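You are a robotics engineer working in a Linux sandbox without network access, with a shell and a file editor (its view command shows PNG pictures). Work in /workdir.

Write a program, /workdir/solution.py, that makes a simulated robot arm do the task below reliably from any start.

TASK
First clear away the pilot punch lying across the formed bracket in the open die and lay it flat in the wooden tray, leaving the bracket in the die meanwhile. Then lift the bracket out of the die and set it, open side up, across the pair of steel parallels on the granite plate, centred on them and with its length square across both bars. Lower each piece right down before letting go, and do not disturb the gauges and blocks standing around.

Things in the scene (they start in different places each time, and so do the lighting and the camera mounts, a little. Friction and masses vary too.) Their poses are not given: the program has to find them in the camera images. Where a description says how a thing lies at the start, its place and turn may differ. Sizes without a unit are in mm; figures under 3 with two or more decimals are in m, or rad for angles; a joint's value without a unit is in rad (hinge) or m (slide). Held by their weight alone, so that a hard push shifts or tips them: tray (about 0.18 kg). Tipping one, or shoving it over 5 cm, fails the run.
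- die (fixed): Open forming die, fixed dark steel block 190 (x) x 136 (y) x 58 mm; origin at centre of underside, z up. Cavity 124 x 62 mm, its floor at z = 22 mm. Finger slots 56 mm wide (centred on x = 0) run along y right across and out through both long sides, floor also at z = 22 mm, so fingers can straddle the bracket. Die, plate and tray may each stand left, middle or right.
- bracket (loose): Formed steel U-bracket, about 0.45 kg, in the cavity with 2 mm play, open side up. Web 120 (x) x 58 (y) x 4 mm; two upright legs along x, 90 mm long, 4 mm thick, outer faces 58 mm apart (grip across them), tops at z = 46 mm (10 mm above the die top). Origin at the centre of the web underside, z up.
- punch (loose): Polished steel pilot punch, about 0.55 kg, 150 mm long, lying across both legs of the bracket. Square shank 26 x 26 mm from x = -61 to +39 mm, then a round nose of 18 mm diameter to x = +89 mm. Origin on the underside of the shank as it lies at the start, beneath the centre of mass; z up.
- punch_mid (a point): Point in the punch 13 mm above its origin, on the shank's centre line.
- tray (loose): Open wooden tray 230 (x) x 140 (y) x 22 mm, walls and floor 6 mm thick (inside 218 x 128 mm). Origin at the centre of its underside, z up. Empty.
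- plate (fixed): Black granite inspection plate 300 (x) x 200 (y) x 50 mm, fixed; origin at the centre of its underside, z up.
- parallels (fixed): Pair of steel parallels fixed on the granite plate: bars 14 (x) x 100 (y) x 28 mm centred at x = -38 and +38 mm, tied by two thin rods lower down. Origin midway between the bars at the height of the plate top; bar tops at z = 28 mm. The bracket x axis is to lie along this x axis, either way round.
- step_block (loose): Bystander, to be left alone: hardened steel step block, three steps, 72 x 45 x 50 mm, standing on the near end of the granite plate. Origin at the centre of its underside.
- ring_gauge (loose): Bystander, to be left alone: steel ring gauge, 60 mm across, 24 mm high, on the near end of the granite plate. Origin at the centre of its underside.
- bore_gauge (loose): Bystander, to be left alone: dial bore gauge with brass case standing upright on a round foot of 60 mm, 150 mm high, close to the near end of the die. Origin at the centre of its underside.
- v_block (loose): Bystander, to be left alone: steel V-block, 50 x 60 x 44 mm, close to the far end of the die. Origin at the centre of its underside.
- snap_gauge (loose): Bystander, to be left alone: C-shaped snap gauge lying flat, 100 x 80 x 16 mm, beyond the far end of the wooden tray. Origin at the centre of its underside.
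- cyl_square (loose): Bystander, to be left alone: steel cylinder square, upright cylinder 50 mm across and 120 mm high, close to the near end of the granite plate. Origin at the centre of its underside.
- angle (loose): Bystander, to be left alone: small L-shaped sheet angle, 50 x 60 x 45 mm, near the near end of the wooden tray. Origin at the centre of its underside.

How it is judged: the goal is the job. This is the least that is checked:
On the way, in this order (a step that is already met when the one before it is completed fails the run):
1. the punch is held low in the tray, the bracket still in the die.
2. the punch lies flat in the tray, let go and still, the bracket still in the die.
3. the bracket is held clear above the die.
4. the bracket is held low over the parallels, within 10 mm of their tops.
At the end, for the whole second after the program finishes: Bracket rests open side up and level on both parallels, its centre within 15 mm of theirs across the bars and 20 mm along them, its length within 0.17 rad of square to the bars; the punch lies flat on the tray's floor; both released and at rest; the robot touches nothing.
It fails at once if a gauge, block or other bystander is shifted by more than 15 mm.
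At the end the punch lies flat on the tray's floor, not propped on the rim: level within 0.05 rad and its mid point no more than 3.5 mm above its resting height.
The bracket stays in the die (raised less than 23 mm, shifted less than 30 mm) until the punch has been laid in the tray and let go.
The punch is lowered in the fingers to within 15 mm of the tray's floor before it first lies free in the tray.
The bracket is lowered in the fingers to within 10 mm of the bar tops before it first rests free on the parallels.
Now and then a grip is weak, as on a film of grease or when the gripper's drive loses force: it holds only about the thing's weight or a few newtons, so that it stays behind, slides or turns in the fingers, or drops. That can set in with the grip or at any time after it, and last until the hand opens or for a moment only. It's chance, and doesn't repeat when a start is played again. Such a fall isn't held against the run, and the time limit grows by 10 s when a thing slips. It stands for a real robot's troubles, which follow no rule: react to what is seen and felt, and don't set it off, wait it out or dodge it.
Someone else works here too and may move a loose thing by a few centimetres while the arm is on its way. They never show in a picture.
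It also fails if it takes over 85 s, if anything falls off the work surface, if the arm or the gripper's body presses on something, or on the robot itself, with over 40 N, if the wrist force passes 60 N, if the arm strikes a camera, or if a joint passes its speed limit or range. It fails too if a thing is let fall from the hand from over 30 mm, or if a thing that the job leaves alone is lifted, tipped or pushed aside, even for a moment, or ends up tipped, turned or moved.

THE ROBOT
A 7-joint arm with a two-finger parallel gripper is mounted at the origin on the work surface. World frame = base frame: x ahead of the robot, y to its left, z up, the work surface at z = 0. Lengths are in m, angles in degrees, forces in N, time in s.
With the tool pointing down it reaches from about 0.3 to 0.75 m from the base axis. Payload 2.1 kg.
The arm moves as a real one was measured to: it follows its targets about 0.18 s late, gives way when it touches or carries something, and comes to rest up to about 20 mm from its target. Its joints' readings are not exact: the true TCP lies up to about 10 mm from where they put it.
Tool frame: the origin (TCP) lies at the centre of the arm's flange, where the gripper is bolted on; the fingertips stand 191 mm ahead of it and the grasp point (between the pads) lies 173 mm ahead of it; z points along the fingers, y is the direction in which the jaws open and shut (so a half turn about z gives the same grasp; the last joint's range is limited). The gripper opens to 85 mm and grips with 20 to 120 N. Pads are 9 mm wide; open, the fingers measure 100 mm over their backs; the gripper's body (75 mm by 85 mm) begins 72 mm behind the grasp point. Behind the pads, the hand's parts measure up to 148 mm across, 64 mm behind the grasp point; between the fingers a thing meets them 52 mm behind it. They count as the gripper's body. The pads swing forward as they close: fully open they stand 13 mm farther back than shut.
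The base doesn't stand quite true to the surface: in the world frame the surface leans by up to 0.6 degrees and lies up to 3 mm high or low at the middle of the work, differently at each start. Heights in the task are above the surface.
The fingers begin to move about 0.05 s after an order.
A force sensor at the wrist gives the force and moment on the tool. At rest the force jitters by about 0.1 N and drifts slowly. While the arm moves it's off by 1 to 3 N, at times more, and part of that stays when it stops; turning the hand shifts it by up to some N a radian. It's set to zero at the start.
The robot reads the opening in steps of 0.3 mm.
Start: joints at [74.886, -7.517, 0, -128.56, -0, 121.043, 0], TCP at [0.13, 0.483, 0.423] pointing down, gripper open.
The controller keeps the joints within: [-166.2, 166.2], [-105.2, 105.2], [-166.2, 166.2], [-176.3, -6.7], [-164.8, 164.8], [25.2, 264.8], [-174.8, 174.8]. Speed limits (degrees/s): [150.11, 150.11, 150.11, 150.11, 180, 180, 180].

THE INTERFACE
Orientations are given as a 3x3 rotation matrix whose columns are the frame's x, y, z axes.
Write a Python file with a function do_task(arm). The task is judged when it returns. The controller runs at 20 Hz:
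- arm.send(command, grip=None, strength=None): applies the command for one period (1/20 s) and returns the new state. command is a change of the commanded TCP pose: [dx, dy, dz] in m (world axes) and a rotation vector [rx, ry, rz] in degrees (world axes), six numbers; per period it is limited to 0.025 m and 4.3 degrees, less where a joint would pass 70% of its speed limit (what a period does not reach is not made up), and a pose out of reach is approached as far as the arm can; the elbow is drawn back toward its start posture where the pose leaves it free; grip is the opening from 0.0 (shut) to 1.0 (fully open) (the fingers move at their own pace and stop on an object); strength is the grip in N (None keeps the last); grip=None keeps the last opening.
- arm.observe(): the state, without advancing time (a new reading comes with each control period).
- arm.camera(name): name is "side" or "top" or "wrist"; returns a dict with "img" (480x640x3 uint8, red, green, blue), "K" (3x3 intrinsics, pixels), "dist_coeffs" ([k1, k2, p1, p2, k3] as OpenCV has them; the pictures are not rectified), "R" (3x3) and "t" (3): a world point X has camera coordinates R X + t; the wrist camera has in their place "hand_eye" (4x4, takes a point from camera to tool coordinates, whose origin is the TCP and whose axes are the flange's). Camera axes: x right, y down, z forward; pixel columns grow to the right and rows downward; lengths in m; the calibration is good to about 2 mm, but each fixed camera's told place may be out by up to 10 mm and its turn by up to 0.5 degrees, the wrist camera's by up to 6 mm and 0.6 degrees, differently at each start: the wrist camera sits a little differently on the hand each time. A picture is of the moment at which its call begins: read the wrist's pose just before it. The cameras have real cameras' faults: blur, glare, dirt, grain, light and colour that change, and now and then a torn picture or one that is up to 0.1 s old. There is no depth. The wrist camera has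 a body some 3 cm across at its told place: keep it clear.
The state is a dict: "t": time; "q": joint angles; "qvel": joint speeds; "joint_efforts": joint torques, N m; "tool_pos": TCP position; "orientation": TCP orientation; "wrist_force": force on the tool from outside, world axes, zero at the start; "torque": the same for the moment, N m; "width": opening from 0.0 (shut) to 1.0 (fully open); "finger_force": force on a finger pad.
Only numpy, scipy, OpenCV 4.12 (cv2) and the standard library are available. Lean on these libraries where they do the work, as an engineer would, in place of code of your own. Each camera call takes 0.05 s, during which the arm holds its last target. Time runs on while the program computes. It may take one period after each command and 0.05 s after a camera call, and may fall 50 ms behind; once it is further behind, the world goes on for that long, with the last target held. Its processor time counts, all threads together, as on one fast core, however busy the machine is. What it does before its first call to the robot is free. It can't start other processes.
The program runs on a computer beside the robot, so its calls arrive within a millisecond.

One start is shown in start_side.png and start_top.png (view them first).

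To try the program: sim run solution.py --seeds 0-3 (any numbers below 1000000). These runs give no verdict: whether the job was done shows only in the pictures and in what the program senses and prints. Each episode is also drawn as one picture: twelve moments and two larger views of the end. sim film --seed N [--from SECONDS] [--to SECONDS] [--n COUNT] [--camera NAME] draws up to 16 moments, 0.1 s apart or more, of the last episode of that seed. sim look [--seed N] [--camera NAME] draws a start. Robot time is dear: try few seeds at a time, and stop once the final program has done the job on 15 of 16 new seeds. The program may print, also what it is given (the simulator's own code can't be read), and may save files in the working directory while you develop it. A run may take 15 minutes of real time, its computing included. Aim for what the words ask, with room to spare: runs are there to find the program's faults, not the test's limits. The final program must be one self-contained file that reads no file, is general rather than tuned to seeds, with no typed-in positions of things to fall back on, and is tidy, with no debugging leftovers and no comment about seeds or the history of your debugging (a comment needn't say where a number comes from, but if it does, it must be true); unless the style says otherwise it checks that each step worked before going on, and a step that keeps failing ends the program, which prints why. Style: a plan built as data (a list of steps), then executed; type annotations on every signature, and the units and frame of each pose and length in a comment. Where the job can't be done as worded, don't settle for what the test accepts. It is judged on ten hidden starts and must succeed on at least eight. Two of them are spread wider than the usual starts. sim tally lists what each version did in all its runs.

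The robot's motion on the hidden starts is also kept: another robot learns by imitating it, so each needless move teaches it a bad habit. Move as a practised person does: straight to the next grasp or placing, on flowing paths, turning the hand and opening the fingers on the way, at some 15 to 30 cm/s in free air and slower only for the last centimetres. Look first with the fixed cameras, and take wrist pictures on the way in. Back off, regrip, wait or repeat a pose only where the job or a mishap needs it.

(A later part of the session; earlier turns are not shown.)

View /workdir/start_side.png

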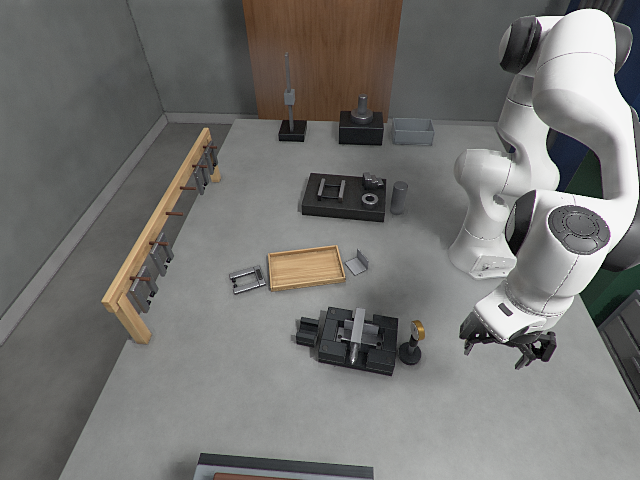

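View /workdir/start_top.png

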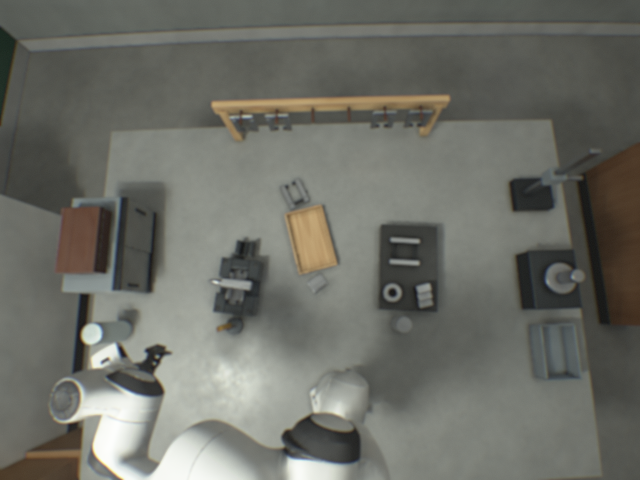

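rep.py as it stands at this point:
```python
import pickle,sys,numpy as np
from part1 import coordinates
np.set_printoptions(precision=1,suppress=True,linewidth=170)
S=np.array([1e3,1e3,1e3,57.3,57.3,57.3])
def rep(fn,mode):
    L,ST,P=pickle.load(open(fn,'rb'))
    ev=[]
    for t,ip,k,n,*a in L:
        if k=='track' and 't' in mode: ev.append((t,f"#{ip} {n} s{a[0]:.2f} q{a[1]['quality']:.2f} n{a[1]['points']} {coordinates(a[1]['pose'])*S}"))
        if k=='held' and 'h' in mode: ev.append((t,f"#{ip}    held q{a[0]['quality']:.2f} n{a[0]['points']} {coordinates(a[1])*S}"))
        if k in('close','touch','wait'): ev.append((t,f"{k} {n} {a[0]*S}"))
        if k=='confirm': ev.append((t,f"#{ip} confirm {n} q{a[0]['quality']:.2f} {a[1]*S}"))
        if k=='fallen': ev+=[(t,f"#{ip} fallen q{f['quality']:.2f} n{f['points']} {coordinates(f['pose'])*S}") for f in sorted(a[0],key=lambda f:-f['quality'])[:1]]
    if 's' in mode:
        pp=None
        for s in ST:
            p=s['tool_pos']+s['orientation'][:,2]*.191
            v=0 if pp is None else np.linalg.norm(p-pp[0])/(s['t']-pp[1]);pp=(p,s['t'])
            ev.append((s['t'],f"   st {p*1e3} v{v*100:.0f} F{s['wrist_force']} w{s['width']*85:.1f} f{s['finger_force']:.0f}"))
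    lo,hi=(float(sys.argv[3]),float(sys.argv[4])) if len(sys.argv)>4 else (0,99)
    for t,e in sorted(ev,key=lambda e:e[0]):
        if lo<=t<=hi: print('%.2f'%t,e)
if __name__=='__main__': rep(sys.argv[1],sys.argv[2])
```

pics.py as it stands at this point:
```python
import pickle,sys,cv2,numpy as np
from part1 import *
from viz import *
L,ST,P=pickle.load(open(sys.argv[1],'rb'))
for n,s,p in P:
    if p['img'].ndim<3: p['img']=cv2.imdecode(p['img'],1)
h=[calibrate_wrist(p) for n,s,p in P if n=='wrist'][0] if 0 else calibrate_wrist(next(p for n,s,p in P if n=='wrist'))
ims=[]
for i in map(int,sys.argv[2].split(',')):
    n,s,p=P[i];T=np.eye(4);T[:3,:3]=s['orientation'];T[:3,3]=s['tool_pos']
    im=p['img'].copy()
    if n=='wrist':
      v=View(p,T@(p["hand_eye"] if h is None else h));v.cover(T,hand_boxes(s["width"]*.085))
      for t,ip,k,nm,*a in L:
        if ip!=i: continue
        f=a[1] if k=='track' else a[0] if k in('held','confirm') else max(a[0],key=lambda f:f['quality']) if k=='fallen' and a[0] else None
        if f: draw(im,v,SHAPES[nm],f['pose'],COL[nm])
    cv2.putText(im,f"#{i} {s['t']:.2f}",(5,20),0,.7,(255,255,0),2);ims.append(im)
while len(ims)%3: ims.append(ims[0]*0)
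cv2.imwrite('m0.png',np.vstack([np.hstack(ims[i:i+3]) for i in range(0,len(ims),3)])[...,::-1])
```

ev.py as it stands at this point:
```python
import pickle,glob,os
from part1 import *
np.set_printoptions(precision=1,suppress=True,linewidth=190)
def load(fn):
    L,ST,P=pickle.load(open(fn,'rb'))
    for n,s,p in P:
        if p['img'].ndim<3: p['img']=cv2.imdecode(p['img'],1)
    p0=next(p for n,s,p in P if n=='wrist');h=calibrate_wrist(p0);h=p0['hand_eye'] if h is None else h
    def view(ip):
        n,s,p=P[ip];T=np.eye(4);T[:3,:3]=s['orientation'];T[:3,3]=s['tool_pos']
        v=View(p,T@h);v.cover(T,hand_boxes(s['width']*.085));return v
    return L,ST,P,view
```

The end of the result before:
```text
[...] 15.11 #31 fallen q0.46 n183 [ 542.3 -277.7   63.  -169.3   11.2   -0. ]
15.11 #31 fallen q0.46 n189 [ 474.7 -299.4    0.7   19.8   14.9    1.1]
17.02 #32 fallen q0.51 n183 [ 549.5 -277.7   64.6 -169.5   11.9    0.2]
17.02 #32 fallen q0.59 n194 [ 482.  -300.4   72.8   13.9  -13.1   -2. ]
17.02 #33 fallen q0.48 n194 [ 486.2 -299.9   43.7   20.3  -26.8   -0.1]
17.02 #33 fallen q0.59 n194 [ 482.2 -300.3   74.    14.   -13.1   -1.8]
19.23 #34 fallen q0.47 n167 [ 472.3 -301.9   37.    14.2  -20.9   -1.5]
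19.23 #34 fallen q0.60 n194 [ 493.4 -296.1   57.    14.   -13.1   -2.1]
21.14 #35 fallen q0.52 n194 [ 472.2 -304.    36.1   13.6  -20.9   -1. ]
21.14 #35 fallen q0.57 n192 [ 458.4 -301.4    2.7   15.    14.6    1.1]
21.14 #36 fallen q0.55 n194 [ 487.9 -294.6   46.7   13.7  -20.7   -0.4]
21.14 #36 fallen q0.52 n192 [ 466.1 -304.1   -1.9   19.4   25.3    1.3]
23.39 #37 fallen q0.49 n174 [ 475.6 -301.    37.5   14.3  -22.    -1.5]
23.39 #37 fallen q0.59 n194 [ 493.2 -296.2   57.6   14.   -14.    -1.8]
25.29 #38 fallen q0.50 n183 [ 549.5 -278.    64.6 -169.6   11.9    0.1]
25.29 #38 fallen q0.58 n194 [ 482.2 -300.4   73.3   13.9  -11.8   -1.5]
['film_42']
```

```bash
cd /workdir; python3 rep.py runs/r21929043.pkl t 0 6.1;  python3 pics.py runs/r21929043.pkl 0,1,6,10,18,20; cp m0.png a.png; python3 pics.py runs/r21932378.pkl 41,43,75; python3 -c "
import cv2,numpy as np
cv2.imwrite('m0.png',np.vstack([cv2.imread(f) for f in('a.png','m0.png')]))"; python3 rep.py runs/r21932378.pkl s 3.4 4.2;python3 rep.py runs/r21932378.pkl s 31.3 32
python3 - <<'E'
from ev import *
L,ST,P,v=load('runs/r21929043.pkl')
for k,p in survey_fixed([fixed_view(P[i][2]) for i in(0,1)]).items(): print(k,coordinates(p)*[1e3,1e3,1e3,57,57,57])
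E
```

View /workdir/m0.png

```text
3.42 #5 die s0.12 q0.19 n52 [ 611.6 -304.6    0.1   20.3    0.    -0. ]
3.62 #6 die s0.11 q0.16 n81 [ 591.8 -307.5    0.1   14.2   -0.    -0. ]
3.62 #6 punch s0.32 q0.22 n193 [ 536.2 -254.7   57.2 -167.9    0.     0. ]
3.83 #7 die s0.19 q0.13 n158 [ 609.2 -318.     1.7   17.4    0.    -0.1]
3.83 #7 punch s0.33 q0.25 n193 [ 539.2 -261.4   57.2 -166.8    0.    -0. ]
4.03 #8 die s0.21 q0.17 n164 [ 595.7 -322.7    1.7   17.4    0.1   -0.1]
4.03 #8 punch s0.40 q0.35 n183 [ 539.  -274.    57.2 -166.2   -0.    -0.1]
4.22 #9 die s0.25 q0.17 n162 [ 602.7 -323.2    1.1   19.6    0.1    0. ]
4.22 #9 punch s0.51 q0.40 n180 [ 544.9 -277.3   63.9 -164.9   11.1    0.4]
4.42 #10 die s0.25 q0.20 n155 [ 606.1 -322.     0.7   19.4    0.     0.1]
4.42 #10 punch s0.51 q0.39 n168 [ 544.5 -277.7   63.8 -165.7   11.1    0.3]
4.62 #11 die s0.24 q0.20 n154 [ 605.1 -322.4    0.3   19.4    0.     0. ]
4.62 #11 punch s0.50 q0.40 n154 [ 541.2 -279.    62.8 -165.6   11.1    0.3]
4.83 #12 die s0.25 q0.19 n154 [ 606.9 -322.3   -0.6   19.3   -0.     0. ]
4.83 #12 punch s0.49 q0.44 n150 [ 541.3 -279.5   62.8 -165.7   11.1    0.3]
5.03 #13 die s0.26 q0.19 n156 [ 606.2 -322.     0.6   19.2    0.     0.1]
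5.03 #13 punch s0.49 q0.42 n150 [ 540.9 -279.4   62.7 -165.8   11.1    0.3]
5.22 #14 die s0.24 q0.20 n156 [ 605.1 -322.2    0.5   19.4    0.1    0. ]
5.22 #14 punch s0.50 q0.40 n158 [ 543.4 -278.    63.6 -165.6   11.1    0.3]
5.42 #15 die s0.25 q0.20 n159 [ 603.5 -322.4    0.5   19.3   -0.     0.1]
5.42 #15 punch s0.50 q0.39 n162 [ 542.7 -278.    63.4 -165.4   11.1    0.3]
5.62 #16 die s0.26 q0.20 n158 [ 604.8 -321.8    1.2   19.5   -0.    -0. ]
5.62 #16 punch s0.51 q0.44 n162 [ 543.4 -278.    57.2 -166.7   -0.    -0. ]
5.83 #17 die s0.27 q0.19 n146 [ 609.6 -319.4    0.8   18.9    0.     0. ]
5.83 #17 punch s0.51 q0.45 n162 [ 543.5 -277.8   57.2 -166.6   -0.    -0. ]
6.03 #18 die s0.27 q0.20 n159 [ 604.6 -322.     0.7   19.5   -0.     0. ]
6.03 #18 punch s0.52 q0.45 n162 [ 543.5 -277.8   57.2 -166.6   -0.    -0. ]
3.42    st [467.7 281.   72.6] v1 F[-1.3 -0.5  2.7] w27.8 f1
3.47    st [468.  281.6  73.1] v2 F[ 0.6  0.5 -3.8] w23.7 f60
3.52    st [467.8 281.6  72.9] v1 F[-0.5 -1.3  1.1] w23.7 f61
3.57    st [467.8 281.6  72.8] v0 F[ 0.1 -0.8  2.3] w23.7 f61
3.62    st [467.8 281.7  72.9] v0 F[ 0.4 -0.4  0. ] w23.7 f61
3.67    st [467.8 281.7  73. ] v0 F[ 0.8 -0.2 -2.5] w23.7 f60
3.72    st [467.9 281.8  73.2] v0 F[ 0.6 -0.4 -3.3] w23.7 f60
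3.77    st [468.  282.   73.6] v1 F[-0.  -0.6 -3.9] w23.7 f59
3.82    st [468.2 282.5  74.7] v2 F[ 0.2 -0.9 -4.1] w23.7 f58
3.87    st [468.3 283.1  76.8] v4 F[-0.  -0.7 -3.9] w23.7 f54
3.92    st [468.1 283.4  80.3] v7 F[ 0.4 -0.2 -4.6] w23.7 f50
3.97    st [467.8 283.7  85.6] v11 F[ 0.6  0.1 -4.1] w23.7 f43
4.02    st [467.4 283.8  92.9] v15 F[-0.1 -0.3 -4.2] w23.7 f34
4.07    st [467.1 284.  102.4] v19 F[-0.3 -0.3 -2.4] w19.9 f0
4.12    st [467.1 284.2 114.2] v24 F[-0.6 -0.  -1.4] w7.7 f0
4.17    st [467.4 284.2 127.8] v27 F[ 0.5 -0.6 -0.9] w0.3 f0
31.39    st [512.8 173.1  56.8] v5 F[-0.4  0.5  0.6] w76.1 f0
31.44    st [514.  173.9  55.2] v4 F[-22.9  -7.9  32.5] w76.1 f18
31.49    st [514.2 173.7  55.8] v1 F[-9.8 -3.5 10.2] w76.1 f5
31.59    st [517.9 174.8  55.6] v4 F[-26.   -7.7  29. ] w76.1 f15
31.64    st [518.3 174.6  55.8] v1 F[-19.1  -5.4  20.2] w76.1 f10
31.69    st [519.1 174.8  55.6] v2 F[-29.6  -7.7  33.2] w76.1 f17
31.74    st [519.3 174.9  55.7] v1 F[-28.   -8.9  32.1] w76.1 f16
31.79    st [520.6 174.2  55.5] v3 F[-0.6 -0.7  1.1] w81.9 f0
31.84    st [522.6 174.4  54. ] v5 F[0.  0.1 0.5] w84.9 f0
31.89    st [523.4 174.8  52.3] v4 F[-19.4  -8.6  31.4] w84.9 f18
31.94 #76 fallen q0.31 n170 [553.9 177.4   4.2 174.4  -0.5   0.3]
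31.94 #76 fallen q0.40 n170 [545.5 179.7   0.2 174.3   1.9  -0.3]
31.94    st [523.7 174.8  53.2] v2 F[-0.6  0.1  1.4] w84.9 f0
tray [ 525.3 -312.4   -0.6   13.8   -0.     0. ]
die [ 610.  -285.    -0.6   10.3   -0.    -0. ]
plate [508.9 348.6  -3.    4.    0.    0. ]
parallels [561.9 346.7  48.3  -2.2   0.    0. ]
punch [ 610.6 -250.8   66.4   12.9   -0.     0. ]
bracket [ 610.  -285.    21.4   10.3   -0.    -0. ]
```

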